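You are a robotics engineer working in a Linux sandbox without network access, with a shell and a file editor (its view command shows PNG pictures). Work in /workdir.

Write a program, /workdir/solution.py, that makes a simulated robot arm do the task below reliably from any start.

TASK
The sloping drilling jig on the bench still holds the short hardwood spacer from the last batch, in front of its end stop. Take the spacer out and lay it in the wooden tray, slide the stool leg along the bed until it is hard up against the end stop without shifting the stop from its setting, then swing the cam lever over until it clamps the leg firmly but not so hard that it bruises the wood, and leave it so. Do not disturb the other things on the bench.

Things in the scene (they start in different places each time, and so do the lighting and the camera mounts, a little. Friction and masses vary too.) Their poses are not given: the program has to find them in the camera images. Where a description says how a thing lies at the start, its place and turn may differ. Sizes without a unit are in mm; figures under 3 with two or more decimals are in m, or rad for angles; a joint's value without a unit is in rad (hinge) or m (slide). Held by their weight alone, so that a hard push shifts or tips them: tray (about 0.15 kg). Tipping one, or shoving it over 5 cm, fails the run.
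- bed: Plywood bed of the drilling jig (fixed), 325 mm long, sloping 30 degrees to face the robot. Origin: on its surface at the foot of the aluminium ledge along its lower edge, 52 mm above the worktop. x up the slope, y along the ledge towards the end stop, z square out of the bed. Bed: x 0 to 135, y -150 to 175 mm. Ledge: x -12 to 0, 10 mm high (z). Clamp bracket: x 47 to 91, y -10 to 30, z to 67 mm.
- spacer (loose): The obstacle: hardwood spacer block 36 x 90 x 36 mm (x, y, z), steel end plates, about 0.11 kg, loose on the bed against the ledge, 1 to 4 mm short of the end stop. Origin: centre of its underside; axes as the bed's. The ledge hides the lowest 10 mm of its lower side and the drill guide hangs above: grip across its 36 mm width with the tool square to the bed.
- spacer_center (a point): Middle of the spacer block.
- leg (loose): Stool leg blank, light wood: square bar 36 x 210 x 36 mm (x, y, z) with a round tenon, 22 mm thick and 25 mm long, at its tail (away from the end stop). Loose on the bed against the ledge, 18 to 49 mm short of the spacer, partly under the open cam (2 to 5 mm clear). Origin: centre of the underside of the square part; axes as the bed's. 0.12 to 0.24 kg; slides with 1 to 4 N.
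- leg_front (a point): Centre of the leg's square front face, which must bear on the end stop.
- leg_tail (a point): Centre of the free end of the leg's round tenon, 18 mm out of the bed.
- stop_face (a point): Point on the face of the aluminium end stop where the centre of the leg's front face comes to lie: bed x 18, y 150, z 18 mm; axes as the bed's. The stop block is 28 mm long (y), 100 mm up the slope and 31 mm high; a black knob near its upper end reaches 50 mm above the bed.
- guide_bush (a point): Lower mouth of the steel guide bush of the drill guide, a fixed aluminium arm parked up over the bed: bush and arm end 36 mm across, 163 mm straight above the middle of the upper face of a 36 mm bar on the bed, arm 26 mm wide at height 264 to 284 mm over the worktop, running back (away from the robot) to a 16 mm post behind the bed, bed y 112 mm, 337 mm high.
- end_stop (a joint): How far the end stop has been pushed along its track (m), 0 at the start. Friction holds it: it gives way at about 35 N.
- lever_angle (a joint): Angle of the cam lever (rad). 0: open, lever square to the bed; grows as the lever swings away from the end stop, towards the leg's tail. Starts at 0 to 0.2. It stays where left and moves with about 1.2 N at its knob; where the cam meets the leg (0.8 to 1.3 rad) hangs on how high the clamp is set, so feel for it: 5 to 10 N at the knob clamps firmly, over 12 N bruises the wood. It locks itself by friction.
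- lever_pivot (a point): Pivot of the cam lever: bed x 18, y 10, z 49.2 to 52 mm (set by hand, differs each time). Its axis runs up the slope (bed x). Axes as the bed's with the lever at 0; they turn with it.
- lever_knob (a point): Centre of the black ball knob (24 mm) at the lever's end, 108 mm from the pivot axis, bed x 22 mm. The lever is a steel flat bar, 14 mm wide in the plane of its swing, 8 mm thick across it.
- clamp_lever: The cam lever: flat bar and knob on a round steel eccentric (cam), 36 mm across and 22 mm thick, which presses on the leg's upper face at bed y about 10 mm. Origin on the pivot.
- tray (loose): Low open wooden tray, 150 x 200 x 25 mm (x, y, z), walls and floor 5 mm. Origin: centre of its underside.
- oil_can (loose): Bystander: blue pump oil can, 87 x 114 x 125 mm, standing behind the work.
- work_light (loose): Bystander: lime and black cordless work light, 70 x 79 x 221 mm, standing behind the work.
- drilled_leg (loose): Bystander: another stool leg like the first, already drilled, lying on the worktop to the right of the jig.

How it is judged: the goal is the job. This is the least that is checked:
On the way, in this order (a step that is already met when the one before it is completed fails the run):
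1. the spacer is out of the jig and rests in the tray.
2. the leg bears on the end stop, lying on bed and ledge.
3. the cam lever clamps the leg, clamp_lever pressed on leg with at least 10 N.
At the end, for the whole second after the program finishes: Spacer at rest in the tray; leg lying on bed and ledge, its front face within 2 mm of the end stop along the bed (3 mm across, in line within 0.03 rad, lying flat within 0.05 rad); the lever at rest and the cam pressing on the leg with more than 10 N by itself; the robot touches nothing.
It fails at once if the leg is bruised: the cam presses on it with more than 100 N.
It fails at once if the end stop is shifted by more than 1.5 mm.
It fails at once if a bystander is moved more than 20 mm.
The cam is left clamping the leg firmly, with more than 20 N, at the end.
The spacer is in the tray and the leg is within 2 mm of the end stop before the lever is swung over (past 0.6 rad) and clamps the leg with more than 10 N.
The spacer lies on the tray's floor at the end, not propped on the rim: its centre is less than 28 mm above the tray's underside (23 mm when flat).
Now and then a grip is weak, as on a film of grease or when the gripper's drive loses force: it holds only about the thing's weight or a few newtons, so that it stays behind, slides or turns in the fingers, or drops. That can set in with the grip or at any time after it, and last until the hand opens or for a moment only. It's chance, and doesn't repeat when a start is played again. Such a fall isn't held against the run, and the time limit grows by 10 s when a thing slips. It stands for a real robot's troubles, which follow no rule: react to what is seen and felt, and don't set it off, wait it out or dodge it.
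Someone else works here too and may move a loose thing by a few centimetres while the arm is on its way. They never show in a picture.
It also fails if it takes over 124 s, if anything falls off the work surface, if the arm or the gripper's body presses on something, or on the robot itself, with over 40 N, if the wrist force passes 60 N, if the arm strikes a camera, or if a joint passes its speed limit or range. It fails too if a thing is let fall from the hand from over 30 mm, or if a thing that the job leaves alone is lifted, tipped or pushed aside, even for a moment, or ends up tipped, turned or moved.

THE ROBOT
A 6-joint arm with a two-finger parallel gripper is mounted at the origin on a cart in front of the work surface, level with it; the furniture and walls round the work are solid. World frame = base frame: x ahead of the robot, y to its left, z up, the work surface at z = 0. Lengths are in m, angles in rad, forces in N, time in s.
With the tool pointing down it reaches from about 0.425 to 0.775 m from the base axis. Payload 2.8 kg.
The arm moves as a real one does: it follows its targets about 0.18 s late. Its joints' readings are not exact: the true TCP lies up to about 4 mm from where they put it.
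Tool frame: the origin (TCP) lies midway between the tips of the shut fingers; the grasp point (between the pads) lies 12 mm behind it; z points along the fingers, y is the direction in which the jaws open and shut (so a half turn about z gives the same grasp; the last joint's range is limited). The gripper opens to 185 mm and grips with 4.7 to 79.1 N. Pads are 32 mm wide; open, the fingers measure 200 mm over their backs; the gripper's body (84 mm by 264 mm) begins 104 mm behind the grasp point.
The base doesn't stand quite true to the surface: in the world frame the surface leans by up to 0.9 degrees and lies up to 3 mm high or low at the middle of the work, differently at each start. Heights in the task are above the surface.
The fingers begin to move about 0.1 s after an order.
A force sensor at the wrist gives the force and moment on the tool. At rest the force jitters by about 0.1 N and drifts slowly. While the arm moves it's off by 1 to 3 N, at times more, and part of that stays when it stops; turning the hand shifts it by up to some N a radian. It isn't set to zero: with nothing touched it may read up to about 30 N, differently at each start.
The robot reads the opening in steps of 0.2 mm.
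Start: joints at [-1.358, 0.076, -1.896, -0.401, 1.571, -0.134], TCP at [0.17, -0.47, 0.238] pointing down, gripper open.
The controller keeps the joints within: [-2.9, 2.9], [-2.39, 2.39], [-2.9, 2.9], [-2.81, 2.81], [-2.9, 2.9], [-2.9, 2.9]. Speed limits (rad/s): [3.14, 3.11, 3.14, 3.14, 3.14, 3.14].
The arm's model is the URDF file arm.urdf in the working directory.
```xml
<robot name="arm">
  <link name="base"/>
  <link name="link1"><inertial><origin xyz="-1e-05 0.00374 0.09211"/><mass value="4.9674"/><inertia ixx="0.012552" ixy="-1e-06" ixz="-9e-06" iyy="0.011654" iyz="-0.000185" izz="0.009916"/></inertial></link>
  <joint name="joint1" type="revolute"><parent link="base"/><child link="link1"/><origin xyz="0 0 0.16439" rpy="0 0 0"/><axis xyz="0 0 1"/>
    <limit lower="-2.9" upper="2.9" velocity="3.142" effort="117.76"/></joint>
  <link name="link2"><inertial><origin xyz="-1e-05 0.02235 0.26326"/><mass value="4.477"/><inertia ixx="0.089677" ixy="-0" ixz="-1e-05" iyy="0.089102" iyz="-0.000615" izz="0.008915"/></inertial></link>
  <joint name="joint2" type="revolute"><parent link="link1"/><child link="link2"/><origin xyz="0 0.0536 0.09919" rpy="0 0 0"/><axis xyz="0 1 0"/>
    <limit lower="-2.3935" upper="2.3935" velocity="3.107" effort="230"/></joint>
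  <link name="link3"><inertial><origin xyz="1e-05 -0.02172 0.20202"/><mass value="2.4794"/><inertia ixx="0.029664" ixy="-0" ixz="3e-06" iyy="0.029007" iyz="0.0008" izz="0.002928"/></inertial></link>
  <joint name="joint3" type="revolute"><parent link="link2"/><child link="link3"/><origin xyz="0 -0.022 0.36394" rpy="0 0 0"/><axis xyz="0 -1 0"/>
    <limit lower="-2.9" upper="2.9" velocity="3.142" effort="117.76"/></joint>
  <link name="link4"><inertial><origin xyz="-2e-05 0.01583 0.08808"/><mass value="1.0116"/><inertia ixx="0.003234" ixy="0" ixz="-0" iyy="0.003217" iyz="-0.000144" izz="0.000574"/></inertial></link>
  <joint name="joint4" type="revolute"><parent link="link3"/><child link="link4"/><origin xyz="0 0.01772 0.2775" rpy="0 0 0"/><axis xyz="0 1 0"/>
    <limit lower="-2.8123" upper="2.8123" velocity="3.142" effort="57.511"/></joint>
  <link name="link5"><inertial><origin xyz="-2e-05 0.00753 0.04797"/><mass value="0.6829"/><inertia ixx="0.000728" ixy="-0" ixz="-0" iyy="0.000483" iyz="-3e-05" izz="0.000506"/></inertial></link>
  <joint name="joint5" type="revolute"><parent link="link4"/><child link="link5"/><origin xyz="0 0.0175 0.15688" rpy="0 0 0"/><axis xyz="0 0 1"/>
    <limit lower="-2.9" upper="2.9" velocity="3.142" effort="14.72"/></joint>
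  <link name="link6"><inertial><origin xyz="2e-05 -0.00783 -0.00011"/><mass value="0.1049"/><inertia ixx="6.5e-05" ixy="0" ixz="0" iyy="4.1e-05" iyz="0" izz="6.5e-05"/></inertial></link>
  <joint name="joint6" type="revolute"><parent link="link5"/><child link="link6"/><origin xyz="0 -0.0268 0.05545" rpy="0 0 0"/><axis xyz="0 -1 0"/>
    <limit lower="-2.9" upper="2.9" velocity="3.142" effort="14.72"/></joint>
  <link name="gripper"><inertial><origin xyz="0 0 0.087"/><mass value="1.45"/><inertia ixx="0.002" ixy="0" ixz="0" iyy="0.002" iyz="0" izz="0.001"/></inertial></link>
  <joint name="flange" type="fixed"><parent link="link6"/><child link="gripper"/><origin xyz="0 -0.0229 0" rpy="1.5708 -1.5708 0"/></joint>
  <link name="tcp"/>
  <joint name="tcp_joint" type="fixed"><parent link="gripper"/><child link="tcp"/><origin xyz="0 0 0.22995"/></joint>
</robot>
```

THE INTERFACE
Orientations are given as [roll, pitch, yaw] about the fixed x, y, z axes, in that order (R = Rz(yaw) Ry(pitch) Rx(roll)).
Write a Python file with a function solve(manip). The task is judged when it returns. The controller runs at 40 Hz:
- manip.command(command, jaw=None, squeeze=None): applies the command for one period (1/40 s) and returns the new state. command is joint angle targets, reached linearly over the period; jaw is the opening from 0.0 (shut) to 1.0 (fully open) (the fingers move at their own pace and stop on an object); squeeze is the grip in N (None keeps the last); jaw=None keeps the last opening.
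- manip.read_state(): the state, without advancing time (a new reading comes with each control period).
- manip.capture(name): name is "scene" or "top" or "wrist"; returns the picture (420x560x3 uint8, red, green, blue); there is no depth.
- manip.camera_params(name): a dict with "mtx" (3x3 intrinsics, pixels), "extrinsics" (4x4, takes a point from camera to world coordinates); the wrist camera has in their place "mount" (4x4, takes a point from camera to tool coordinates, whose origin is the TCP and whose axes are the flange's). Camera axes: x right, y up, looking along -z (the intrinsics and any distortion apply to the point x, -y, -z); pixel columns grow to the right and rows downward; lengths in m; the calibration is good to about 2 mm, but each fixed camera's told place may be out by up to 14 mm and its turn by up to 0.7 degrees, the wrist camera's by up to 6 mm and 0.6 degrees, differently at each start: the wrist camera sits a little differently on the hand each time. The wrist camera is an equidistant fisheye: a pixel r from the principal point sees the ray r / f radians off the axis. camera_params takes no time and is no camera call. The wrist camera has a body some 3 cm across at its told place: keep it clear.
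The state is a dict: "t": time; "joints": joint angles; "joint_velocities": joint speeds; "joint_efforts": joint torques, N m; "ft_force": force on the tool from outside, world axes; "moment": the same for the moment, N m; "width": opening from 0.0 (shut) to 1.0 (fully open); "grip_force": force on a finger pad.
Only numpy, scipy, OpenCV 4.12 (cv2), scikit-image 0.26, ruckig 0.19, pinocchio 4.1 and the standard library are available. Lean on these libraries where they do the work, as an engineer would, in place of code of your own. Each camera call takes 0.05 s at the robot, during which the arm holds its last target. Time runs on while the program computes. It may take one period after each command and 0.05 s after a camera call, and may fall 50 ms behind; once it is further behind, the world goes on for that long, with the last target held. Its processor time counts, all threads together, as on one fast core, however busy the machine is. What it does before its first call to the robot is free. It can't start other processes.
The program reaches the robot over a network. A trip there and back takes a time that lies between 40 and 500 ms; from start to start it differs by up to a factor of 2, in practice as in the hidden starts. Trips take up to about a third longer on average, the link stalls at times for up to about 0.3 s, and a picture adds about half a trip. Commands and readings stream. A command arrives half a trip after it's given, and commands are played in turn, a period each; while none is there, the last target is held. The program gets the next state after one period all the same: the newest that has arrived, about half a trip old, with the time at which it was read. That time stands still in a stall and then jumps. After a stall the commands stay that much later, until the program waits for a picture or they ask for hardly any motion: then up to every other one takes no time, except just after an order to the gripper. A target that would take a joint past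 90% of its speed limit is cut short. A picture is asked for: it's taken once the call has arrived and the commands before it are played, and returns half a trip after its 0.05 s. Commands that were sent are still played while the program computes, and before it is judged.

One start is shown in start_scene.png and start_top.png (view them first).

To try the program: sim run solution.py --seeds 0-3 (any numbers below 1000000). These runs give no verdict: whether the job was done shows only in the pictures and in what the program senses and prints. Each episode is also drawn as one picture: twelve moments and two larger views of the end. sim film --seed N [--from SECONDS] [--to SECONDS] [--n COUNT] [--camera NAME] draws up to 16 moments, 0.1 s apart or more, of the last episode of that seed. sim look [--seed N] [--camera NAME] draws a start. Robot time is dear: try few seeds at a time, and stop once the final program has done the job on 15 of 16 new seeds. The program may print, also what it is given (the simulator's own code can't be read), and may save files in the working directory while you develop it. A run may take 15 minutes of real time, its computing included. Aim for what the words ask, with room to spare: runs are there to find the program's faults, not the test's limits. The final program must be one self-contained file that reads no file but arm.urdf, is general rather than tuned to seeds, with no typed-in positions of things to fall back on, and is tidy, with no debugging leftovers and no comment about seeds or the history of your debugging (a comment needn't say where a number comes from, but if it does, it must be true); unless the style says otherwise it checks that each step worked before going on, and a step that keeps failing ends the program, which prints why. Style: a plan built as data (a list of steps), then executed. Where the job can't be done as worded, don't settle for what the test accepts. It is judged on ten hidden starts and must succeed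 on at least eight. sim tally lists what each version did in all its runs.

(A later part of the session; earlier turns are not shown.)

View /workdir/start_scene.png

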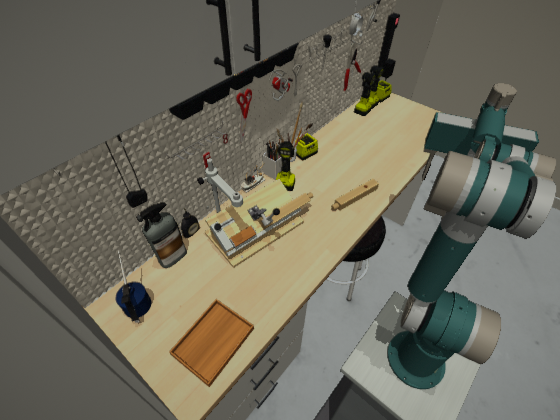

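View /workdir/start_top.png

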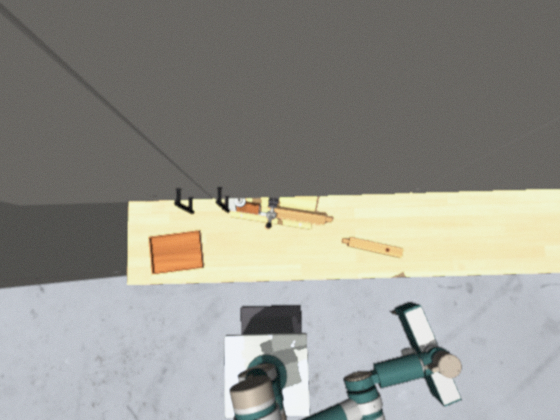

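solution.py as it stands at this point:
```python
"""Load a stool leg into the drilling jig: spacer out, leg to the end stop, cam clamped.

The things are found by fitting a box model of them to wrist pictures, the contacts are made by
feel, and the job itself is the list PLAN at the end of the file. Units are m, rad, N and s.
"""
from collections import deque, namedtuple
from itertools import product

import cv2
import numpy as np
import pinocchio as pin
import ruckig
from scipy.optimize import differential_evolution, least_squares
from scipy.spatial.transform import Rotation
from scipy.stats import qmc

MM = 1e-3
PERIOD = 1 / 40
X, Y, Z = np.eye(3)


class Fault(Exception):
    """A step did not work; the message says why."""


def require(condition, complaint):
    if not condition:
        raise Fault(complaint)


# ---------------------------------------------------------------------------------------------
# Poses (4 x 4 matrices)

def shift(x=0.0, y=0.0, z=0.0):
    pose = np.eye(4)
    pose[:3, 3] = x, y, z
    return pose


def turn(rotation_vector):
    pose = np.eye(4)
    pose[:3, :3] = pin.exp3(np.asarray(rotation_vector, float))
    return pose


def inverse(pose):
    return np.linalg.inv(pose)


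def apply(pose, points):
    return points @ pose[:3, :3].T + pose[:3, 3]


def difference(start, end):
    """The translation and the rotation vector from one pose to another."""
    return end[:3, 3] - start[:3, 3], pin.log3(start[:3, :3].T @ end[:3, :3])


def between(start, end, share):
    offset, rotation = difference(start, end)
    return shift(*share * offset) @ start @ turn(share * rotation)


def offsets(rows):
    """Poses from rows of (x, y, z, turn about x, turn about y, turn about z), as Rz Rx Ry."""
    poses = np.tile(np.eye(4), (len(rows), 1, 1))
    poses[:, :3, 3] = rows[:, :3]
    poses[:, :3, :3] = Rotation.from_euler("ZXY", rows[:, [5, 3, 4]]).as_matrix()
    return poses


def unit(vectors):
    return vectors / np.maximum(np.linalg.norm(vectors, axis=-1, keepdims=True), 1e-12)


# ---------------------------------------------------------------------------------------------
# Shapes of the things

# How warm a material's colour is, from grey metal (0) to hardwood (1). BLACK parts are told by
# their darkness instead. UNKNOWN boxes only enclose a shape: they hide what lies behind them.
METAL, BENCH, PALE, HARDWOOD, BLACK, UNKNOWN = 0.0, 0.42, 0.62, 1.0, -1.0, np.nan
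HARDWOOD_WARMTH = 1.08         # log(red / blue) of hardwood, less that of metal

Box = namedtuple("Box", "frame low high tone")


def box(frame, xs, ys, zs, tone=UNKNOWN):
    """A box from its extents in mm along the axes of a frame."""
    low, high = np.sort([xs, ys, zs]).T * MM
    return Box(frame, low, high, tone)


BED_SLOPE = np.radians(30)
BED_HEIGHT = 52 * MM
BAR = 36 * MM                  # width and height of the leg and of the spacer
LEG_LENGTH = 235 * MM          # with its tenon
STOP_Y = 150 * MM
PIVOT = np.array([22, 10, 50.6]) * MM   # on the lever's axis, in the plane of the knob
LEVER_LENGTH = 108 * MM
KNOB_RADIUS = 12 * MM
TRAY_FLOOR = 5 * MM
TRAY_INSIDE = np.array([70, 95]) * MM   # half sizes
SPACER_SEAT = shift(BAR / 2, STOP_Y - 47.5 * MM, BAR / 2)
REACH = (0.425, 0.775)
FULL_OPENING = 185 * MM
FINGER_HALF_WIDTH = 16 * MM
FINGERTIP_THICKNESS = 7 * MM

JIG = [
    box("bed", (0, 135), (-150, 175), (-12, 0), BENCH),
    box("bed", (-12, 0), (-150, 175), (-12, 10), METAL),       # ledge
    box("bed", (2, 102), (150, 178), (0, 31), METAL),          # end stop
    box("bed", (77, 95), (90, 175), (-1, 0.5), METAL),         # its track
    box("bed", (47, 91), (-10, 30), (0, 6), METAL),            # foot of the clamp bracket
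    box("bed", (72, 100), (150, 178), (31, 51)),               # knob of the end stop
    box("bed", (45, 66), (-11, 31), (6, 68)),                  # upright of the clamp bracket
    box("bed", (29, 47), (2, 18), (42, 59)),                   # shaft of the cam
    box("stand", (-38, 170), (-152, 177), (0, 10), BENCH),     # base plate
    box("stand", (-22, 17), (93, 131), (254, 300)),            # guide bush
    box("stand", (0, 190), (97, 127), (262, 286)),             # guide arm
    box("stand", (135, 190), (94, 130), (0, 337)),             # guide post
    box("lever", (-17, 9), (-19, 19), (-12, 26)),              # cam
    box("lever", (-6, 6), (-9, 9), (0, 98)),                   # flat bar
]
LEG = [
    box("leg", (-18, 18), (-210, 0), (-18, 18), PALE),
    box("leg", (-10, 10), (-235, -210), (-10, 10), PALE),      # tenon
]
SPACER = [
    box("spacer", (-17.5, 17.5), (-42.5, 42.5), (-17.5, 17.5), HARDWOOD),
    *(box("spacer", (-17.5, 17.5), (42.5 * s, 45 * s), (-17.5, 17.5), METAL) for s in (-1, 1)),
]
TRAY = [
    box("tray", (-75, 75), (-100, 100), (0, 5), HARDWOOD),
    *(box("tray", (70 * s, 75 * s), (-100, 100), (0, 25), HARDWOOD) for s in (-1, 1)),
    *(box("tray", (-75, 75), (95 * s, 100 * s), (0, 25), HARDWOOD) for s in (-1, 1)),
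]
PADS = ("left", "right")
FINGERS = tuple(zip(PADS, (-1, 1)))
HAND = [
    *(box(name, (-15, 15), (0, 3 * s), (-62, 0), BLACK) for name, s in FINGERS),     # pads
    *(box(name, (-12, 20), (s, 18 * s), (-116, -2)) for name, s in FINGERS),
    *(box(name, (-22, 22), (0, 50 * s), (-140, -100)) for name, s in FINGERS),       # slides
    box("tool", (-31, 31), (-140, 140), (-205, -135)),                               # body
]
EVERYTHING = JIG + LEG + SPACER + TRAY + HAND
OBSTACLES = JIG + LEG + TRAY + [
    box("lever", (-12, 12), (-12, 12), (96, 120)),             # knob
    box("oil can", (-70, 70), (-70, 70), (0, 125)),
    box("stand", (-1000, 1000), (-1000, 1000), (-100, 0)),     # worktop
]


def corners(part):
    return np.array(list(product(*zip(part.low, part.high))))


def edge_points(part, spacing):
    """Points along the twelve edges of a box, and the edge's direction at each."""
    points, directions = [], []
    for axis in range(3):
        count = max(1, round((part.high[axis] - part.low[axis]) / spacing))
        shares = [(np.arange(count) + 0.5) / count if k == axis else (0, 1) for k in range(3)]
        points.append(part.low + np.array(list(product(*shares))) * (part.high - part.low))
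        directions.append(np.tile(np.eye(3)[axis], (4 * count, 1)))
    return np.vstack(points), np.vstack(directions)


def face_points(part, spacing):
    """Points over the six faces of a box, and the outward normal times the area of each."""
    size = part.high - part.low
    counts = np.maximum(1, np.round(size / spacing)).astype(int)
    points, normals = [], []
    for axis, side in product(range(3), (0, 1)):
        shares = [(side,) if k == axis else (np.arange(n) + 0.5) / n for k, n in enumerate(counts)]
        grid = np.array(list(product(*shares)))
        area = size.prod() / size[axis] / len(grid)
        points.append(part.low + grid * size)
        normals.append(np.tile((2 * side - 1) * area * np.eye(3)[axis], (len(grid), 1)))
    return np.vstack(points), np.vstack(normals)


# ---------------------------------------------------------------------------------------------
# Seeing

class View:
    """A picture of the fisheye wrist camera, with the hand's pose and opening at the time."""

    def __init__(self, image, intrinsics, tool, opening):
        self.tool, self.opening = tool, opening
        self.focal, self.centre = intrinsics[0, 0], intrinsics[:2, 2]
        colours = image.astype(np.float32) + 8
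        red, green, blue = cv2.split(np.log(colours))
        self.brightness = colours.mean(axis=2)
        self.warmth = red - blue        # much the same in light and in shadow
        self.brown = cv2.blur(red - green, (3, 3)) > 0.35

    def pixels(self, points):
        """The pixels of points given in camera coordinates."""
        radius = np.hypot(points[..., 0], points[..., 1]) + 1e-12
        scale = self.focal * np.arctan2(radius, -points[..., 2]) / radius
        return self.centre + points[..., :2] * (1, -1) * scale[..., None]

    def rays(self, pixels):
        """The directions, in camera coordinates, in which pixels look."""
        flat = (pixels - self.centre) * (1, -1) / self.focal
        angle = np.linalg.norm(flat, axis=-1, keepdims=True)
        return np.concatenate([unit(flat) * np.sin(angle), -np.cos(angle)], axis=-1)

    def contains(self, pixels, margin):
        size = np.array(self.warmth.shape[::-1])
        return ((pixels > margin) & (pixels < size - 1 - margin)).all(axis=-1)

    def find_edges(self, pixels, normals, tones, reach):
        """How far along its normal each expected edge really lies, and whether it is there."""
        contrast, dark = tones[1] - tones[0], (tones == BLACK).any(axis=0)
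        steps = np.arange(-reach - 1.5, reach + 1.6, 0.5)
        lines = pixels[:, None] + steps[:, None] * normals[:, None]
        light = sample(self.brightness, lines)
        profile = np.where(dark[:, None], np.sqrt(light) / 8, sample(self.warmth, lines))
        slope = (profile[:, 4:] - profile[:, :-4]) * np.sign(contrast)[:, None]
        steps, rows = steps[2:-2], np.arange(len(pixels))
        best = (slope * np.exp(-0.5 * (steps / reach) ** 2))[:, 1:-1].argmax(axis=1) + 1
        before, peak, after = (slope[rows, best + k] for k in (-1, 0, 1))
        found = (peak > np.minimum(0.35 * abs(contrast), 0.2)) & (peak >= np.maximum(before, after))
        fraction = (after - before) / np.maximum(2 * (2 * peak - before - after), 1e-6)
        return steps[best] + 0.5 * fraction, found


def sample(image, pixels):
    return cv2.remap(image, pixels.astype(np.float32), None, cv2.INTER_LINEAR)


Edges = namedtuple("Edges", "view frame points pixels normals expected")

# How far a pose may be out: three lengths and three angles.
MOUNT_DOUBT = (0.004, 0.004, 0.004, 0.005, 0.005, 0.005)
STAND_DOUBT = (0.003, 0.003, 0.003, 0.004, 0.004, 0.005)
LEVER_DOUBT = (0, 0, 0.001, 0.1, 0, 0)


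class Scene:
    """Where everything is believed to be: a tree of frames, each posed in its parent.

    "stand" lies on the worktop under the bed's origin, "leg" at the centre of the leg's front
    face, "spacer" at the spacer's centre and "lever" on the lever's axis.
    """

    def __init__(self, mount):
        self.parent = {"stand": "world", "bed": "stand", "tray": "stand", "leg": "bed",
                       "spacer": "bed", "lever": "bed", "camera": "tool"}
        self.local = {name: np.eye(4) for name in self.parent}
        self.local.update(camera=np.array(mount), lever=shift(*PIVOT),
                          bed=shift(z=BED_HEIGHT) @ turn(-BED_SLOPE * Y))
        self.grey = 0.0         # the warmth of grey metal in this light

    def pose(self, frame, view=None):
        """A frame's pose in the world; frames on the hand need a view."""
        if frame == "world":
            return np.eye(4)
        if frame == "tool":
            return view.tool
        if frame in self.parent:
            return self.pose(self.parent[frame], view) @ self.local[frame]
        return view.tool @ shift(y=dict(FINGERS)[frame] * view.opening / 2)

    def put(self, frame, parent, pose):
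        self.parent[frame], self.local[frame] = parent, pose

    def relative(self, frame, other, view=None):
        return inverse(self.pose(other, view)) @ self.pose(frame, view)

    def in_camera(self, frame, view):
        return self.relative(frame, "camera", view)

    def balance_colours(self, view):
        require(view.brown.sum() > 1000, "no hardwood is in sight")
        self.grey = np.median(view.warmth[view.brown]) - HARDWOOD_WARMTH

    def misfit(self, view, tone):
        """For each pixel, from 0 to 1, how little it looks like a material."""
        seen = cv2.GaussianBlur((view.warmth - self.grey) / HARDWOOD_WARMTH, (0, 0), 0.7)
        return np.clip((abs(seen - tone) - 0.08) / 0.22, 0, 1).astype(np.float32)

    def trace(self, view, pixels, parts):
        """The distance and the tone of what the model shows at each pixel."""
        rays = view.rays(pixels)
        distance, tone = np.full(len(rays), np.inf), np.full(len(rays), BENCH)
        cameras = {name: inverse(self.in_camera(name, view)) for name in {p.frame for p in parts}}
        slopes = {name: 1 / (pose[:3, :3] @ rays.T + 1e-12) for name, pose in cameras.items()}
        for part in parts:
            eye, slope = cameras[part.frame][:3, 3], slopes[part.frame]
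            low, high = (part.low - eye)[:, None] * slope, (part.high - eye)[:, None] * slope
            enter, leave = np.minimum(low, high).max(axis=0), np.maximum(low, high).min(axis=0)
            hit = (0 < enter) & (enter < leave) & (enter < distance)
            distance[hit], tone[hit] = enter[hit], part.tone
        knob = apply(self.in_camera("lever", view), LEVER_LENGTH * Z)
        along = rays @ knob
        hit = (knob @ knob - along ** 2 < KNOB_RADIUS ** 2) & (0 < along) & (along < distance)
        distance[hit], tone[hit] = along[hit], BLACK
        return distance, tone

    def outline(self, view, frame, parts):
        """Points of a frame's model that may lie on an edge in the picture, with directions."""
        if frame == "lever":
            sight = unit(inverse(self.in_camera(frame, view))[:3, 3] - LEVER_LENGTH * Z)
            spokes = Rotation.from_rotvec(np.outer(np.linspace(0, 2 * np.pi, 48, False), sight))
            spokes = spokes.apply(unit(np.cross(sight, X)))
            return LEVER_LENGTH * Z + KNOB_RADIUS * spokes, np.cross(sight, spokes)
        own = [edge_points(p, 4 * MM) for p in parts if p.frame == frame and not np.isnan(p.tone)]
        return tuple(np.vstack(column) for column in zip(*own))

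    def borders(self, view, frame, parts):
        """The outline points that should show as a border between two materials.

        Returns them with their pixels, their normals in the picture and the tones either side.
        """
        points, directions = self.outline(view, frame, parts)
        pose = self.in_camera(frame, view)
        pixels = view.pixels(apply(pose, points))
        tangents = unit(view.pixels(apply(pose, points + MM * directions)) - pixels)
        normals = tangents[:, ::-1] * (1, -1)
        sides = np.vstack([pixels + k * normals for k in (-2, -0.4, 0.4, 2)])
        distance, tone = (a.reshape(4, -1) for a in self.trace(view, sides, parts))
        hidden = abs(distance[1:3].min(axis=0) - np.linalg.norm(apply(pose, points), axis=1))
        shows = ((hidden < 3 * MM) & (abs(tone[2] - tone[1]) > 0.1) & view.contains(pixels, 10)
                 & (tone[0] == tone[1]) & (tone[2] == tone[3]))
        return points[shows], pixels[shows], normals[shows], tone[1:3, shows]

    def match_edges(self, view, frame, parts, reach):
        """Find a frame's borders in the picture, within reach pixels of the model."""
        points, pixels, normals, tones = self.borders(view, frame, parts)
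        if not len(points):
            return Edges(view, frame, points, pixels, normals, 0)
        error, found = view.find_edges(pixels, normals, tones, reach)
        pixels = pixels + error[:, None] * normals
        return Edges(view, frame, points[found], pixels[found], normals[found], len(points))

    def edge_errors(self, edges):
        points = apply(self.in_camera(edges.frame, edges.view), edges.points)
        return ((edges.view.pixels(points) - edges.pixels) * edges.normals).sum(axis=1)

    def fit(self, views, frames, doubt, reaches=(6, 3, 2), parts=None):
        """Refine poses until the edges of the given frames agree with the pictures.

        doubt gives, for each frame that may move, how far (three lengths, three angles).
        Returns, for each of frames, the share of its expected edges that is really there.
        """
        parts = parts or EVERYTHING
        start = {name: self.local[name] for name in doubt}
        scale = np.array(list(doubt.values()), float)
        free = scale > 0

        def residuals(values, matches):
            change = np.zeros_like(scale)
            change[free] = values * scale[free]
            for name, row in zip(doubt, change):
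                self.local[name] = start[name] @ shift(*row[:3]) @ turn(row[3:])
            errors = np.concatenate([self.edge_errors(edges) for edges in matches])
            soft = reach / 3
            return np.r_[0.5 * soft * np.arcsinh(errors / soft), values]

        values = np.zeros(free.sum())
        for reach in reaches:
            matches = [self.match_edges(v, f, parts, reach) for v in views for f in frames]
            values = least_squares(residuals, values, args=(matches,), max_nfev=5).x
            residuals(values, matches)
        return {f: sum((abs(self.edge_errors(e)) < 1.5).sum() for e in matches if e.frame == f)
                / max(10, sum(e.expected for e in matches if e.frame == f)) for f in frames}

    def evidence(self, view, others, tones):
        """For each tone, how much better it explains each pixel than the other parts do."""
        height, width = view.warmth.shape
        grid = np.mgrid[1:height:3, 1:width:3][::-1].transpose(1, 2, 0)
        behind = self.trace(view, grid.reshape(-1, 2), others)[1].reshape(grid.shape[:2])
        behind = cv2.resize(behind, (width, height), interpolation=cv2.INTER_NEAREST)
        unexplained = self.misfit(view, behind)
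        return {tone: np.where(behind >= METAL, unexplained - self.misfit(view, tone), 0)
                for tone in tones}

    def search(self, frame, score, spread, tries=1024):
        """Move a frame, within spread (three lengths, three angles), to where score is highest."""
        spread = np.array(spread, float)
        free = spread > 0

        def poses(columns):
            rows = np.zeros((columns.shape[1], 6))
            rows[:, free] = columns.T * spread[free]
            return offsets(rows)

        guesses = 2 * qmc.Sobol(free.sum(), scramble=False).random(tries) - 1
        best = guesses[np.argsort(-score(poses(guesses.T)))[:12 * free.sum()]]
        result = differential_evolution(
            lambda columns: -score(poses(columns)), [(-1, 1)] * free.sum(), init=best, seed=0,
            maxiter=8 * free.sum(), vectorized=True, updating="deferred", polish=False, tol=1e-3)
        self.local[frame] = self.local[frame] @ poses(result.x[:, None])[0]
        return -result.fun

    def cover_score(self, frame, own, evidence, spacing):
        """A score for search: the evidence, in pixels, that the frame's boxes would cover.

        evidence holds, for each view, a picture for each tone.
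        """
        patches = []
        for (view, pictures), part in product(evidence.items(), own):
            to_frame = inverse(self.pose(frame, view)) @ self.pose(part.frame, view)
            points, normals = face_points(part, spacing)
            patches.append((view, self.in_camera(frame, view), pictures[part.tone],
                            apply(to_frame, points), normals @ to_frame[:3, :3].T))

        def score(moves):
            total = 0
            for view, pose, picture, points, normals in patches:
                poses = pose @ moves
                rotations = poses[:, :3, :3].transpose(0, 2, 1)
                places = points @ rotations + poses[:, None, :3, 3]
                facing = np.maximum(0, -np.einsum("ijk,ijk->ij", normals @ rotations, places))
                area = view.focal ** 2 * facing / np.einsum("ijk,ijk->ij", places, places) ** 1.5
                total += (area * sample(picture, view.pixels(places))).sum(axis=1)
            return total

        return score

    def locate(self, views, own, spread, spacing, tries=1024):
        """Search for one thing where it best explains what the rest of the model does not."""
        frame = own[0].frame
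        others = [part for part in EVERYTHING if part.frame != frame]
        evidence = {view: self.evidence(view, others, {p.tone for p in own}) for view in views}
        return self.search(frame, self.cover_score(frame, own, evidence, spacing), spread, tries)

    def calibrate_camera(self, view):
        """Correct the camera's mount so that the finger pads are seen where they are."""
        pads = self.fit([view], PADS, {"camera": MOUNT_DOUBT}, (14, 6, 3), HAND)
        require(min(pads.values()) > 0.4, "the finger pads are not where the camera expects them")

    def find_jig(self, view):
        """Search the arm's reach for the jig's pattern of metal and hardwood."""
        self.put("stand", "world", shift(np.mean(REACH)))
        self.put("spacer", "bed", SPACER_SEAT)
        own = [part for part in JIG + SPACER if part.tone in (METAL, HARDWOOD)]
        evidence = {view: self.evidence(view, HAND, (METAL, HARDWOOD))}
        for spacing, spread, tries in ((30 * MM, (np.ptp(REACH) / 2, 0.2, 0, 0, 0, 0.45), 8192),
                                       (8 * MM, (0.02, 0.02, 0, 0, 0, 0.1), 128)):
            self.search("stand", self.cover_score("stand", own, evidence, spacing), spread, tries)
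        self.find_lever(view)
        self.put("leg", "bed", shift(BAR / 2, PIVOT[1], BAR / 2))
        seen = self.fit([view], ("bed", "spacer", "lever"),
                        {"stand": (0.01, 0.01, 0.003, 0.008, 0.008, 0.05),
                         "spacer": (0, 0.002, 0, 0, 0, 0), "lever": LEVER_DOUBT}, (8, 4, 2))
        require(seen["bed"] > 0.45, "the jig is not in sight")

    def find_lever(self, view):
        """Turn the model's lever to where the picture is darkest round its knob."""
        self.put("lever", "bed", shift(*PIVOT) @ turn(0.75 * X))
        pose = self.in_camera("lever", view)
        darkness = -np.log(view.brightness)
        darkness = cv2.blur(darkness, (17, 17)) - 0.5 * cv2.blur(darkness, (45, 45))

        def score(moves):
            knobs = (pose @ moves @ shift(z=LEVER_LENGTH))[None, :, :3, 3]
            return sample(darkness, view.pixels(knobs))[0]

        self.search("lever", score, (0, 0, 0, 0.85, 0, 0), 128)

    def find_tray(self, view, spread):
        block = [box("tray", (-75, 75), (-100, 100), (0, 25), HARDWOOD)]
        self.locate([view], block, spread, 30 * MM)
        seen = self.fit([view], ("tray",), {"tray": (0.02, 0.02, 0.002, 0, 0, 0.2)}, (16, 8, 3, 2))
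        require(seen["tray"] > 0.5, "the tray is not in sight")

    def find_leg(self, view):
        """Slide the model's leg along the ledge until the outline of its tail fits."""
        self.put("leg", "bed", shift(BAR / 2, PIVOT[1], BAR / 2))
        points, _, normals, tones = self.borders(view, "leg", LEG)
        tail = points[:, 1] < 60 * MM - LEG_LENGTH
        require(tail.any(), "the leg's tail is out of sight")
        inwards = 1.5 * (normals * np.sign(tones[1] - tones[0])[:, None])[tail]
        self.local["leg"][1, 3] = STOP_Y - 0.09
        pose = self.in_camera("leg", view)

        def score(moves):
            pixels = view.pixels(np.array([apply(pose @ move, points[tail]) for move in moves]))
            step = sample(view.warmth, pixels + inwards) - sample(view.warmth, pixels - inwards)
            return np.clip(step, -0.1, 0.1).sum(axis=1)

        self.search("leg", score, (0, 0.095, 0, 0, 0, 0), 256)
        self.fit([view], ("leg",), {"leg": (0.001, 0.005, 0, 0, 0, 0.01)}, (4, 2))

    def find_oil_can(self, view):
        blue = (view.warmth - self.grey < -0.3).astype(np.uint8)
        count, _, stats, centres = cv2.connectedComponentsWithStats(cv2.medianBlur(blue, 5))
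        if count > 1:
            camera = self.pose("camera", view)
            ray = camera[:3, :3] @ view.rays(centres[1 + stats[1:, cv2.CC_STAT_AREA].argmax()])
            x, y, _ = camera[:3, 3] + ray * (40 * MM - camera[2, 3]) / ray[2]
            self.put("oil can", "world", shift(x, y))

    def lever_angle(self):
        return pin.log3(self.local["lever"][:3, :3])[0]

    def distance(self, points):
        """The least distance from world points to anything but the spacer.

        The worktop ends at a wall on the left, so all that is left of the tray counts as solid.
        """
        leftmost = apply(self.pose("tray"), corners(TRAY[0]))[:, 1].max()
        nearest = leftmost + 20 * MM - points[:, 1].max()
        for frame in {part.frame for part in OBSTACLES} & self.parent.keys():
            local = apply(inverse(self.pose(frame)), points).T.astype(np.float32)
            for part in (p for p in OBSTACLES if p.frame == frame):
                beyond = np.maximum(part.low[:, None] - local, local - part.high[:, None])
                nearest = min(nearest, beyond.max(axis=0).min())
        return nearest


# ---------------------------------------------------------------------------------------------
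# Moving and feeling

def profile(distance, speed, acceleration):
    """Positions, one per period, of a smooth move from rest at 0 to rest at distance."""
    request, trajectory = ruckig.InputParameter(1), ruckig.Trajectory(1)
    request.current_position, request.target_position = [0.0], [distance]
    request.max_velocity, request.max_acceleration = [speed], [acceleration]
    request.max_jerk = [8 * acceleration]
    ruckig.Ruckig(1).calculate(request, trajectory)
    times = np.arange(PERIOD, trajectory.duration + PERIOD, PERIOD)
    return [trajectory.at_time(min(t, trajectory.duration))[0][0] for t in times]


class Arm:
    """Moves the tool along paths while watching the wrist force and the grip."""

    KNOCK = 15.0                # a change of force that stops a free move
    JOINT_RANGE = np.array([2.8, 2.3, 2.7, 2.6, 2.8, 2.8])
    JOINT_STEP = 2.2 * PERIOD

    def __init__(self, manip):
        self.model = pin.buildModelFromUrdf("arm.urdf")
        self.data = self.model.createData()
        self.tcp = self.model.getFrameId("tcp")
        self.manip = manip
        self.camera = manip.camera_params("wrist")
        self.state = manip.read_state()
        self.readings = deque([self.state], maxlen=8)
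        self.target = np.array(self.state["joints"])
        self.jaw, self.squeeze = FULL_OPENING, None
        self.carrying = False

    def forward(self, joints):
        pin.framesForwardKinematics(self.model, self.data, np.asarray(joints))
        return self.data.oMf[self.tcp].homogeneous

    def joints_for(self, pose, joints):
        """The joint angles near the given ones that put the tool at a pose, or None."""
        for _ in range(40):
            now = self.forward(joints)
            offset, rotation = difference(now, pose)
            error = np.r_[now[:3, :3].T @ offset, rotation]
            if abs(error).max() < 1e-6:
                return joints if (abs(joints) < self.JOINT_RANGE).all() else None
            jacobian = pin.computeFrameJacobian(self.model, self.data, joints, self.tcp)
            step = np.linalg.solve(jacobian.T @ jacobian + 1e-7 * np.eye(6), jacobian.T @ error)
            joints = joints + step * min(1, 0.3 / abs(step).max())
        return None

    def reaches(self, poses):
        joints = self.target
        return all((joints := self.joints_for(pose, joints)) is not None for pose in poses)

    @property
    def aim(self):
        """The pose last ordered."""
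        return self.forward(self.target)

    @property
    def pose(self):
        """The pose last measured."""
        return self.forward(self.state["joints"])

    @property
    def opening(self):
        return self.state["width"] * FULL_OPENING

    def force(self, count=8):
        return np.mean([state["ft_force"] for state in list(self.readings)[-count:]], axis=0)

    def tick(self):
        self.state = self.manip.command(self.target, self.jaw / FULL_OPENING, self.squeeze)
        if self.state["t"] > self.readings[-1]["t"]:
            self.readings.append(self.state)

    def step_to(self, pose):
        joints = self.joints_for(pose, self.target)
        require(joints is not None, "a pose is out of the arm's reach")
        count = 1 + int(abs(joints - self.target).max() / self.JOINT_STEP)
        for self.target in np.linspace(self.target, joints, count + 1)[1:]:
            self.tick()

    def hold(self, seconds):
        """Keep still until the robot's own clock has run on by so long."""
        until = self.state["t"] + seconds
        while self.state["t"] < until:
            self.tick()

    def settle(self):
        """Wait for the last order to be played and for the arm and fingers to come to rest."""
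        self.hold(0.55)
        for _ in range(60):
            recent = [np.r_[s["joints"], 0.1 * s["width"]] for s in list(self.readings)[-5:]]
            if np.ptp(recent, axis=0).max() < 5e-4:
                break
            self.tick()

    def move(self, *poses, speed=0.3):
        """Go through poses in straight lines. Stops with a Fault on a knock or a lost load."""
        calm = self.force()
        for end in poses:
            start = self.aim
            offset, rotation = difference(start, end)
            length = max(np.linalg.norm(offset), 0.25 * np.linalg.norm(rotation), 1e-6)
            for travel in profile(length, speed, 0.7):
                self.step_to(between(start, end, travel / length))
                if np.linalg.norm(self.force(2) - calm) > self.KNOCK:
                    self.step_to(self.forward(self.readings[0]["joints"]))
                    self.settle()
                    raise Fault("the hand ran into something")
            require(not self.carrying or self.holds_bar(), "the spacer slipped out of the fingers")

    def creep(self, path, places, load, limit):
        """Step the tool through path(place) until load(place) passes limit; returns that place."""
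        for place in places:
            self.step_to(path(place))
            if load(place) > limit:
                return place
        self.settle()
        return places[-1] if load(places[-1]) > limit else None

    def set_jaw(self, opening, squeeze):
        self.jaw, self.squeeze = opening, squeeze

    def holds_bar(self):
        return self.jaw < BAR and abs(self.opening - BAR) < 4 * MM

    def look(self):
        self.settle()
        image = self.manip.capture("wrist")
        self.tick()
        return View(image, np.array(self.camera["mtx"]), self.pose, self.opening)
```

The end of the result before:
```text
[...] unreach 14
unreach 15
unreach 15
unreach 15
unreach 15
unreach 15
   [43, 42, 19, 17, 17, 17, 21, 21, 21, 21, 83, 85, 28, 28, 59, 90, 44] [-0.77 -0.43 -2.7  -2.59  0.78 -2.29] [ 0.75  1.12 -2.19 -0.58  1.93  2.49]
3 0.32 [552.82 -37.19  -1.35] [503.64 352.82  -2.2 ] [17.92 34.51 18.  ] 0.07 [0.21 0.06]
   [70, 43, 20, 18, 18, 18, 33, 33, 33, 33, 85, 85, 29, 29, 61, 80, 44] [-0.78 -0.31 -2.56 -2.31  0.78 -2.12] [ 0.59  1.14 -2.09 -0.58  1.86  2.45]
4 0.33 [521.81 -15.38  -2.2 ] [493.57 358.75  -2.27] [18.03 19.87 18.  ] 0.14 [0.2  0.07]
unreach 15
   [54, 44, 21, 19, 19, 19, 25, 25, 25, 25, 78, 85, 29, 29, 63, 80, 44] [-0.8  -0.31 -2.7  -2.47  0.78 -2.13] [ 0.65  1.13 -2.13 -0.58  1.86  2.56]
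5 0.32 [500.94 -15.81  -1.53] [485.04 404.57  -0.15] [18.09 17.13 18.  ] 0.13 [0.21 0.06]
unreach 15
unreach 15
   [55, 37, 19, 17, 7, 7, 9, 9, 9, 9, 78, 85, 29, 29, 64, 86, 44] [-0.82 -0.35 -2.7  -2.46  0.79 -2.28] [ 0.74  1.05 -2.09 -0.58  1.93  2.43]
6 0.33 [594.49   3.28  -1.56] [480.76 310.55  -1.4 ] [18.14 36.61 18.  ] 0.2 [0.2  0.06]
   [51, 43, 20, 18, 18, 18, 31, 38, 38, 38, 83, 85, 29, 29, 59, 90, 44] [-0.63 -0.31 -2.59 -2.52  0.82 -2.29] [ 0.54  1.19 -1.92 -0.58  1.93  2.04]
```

```bash
cd /workdir; python - <<'E'
s=open('solution.py').read()
s=s.replace('''        blue = (view.warmth - self.grey < -0.3).astype(np.uint8)
        count, _, stats, centres = cv2.connectedComponentsWithStats(cv2.medianBlur(blue, 5))
''','''        count, _, stats, centres = cv2.connectedComponentsWithStats(view.blue.astype(np.uint8))
''').replace('''> 0.35

    def pixels''','''> 0.35
        self.blue = cv2.blur(blue - green, (7, 7)) > 0.25

    def pixels''')
open('solution.py','w').write(s)
E
OMP_NUM_THREADS=1 python dev/t2.py | grep '^[0-9]'; cat solution.py dev/exp1_tail.py > dev/exp1.py; sim run dev/exp1.py --seeds 0
```

```text
0 0.35 [580.36   0.56   2.82] [521.76 327.21   3.9 ] [18.19 28.64 18.  ] 0.05 [0.74 0.41]
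1 0.31 [611.23  32.2   -1.13] [463.31 390.17  -3.16] [18.04 24.63 18.  ] 0.1 [0.76 0.35]
2 0.32 [483.88  25.13  -1.7 ] [456.83 383.26  -3.85] [18.36 34.21 18.  ] 0.21 [0.67 0.39]
3 0.34 [552.82 -37.19  -1.35] [503.64 352.82  -2.2 ] [17.92 34.51 18.  ] 0.07 [0.7  0.37]
4 0.33 [521.81 -15.38  -2.2 ] [493.57 358.75  -2.27] [18.03 19.87 18.  ] 0.14 [0.7  0.39]
5 0.34 [500.94 -15.81  -1.53] [485.04 404.57  -0.15] [18.09 17.13 18.  ] 0.13 [0.67 0.3 ]
6 0.33 [594.49   3.28  -1.56] [480.76 310.55  -1.4 ] [18.14 36.61 18.  ] 0.2 [0.67 0.39]
seed 0: ran (85.36 s, 0.54 s of it while the program computed)
  peaks (forces smoothed over 0.04 s; joint_speed as a share of its limit): {'wrist_N': 13.06, 'joint_speed': 0.54}
  printed:
      stand [580.3    0.83   2.2 ] [  0.21   0.21 -11.61] cam [ 3.87 -1.51  3.02] sp [ 18.   102.84  18.  ] leg [18.04 27.13 18.  ] 0.053 None
    hover 8.5667
      stand [580.3   -1.35   0.92] [  0.19   0.2  -11.44] cam [ 4.   -2.78  2.72] sp [ 18.   103.87  18.  ] leg [18.04 27.13 18.  ] 0.041 {'bed': 0.8, 'spacer': 0.85, 'lever': 0.95, 'left': 0.84, 'right': 0.87}
      stand [580.42  -1.61   0.87] [  0.21   0.13 -11.36] cam [ 4.   -2.78  2.72] sp [ 18.   104.23  18.  ] leg [18.04 27.13 18.  ] 0.041 {'bed': 0.79, 'spacer': 0.84, 'lever': 0.8}
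    close 11.0333
    0.03604182468306426 11.995749324560165
    out 15.1167
    lower 19.7417
    -0.0011999999999999442
    open 22.625
      stand [580.14  -1.41   5.02] [  0.31   0.23 -11.39] cam [ 4.   -2.78  2.72] sp [ 0.  0. 23.] leg [18.04 27.13 18.  ] 0.036 {'bed': 0.79, 'lever': 0.72}
      stand [580.14  -1.41   5.02] [  0.31   0.23 -11.39] cam [ 4.   -2.78  2.72] sp [ 0.  0. 23.] leg [17.28 28.66 18.  ] 0.036 None
    push 32.1583
    creep 36.0417
    0.15299999999999866
    back 46.4167
      stand [580.37  -0.78   3.75] [  0.36   0.22 -11.6 ] cam [ 4.   -2.78  2.72] sp [ 0.  0. 23.] leg [ 17.28 150.    18.  ] 0.041 {'bed': 0.82, 'lever': 0.8}
      stand [580.37  -0.78   3.75] [  0.36   0.22 -11.6 ] cam [ 4.   -2.78  2.72] sp [ 0.  0. 23.] leg [ 17.3  150.74  18.  ] 0.041 None
    swing 54.2
    None
    feel 58.3
    1.2647500000000214
    7.313761496255678
    off 79.725
    free 80.875
      stand [580.37  -0.78   3.75] [  0.36   0.22 -11.6 ] cam [ 4.   -2.78  2.72] sp [ 0.  0. 23.] leg [ 17.3  150.74  18.  ] 1.214 {'lever': 0.94}
seed 0 drawn, picture: /workdir/pics/film_9_0.png
1 run
```

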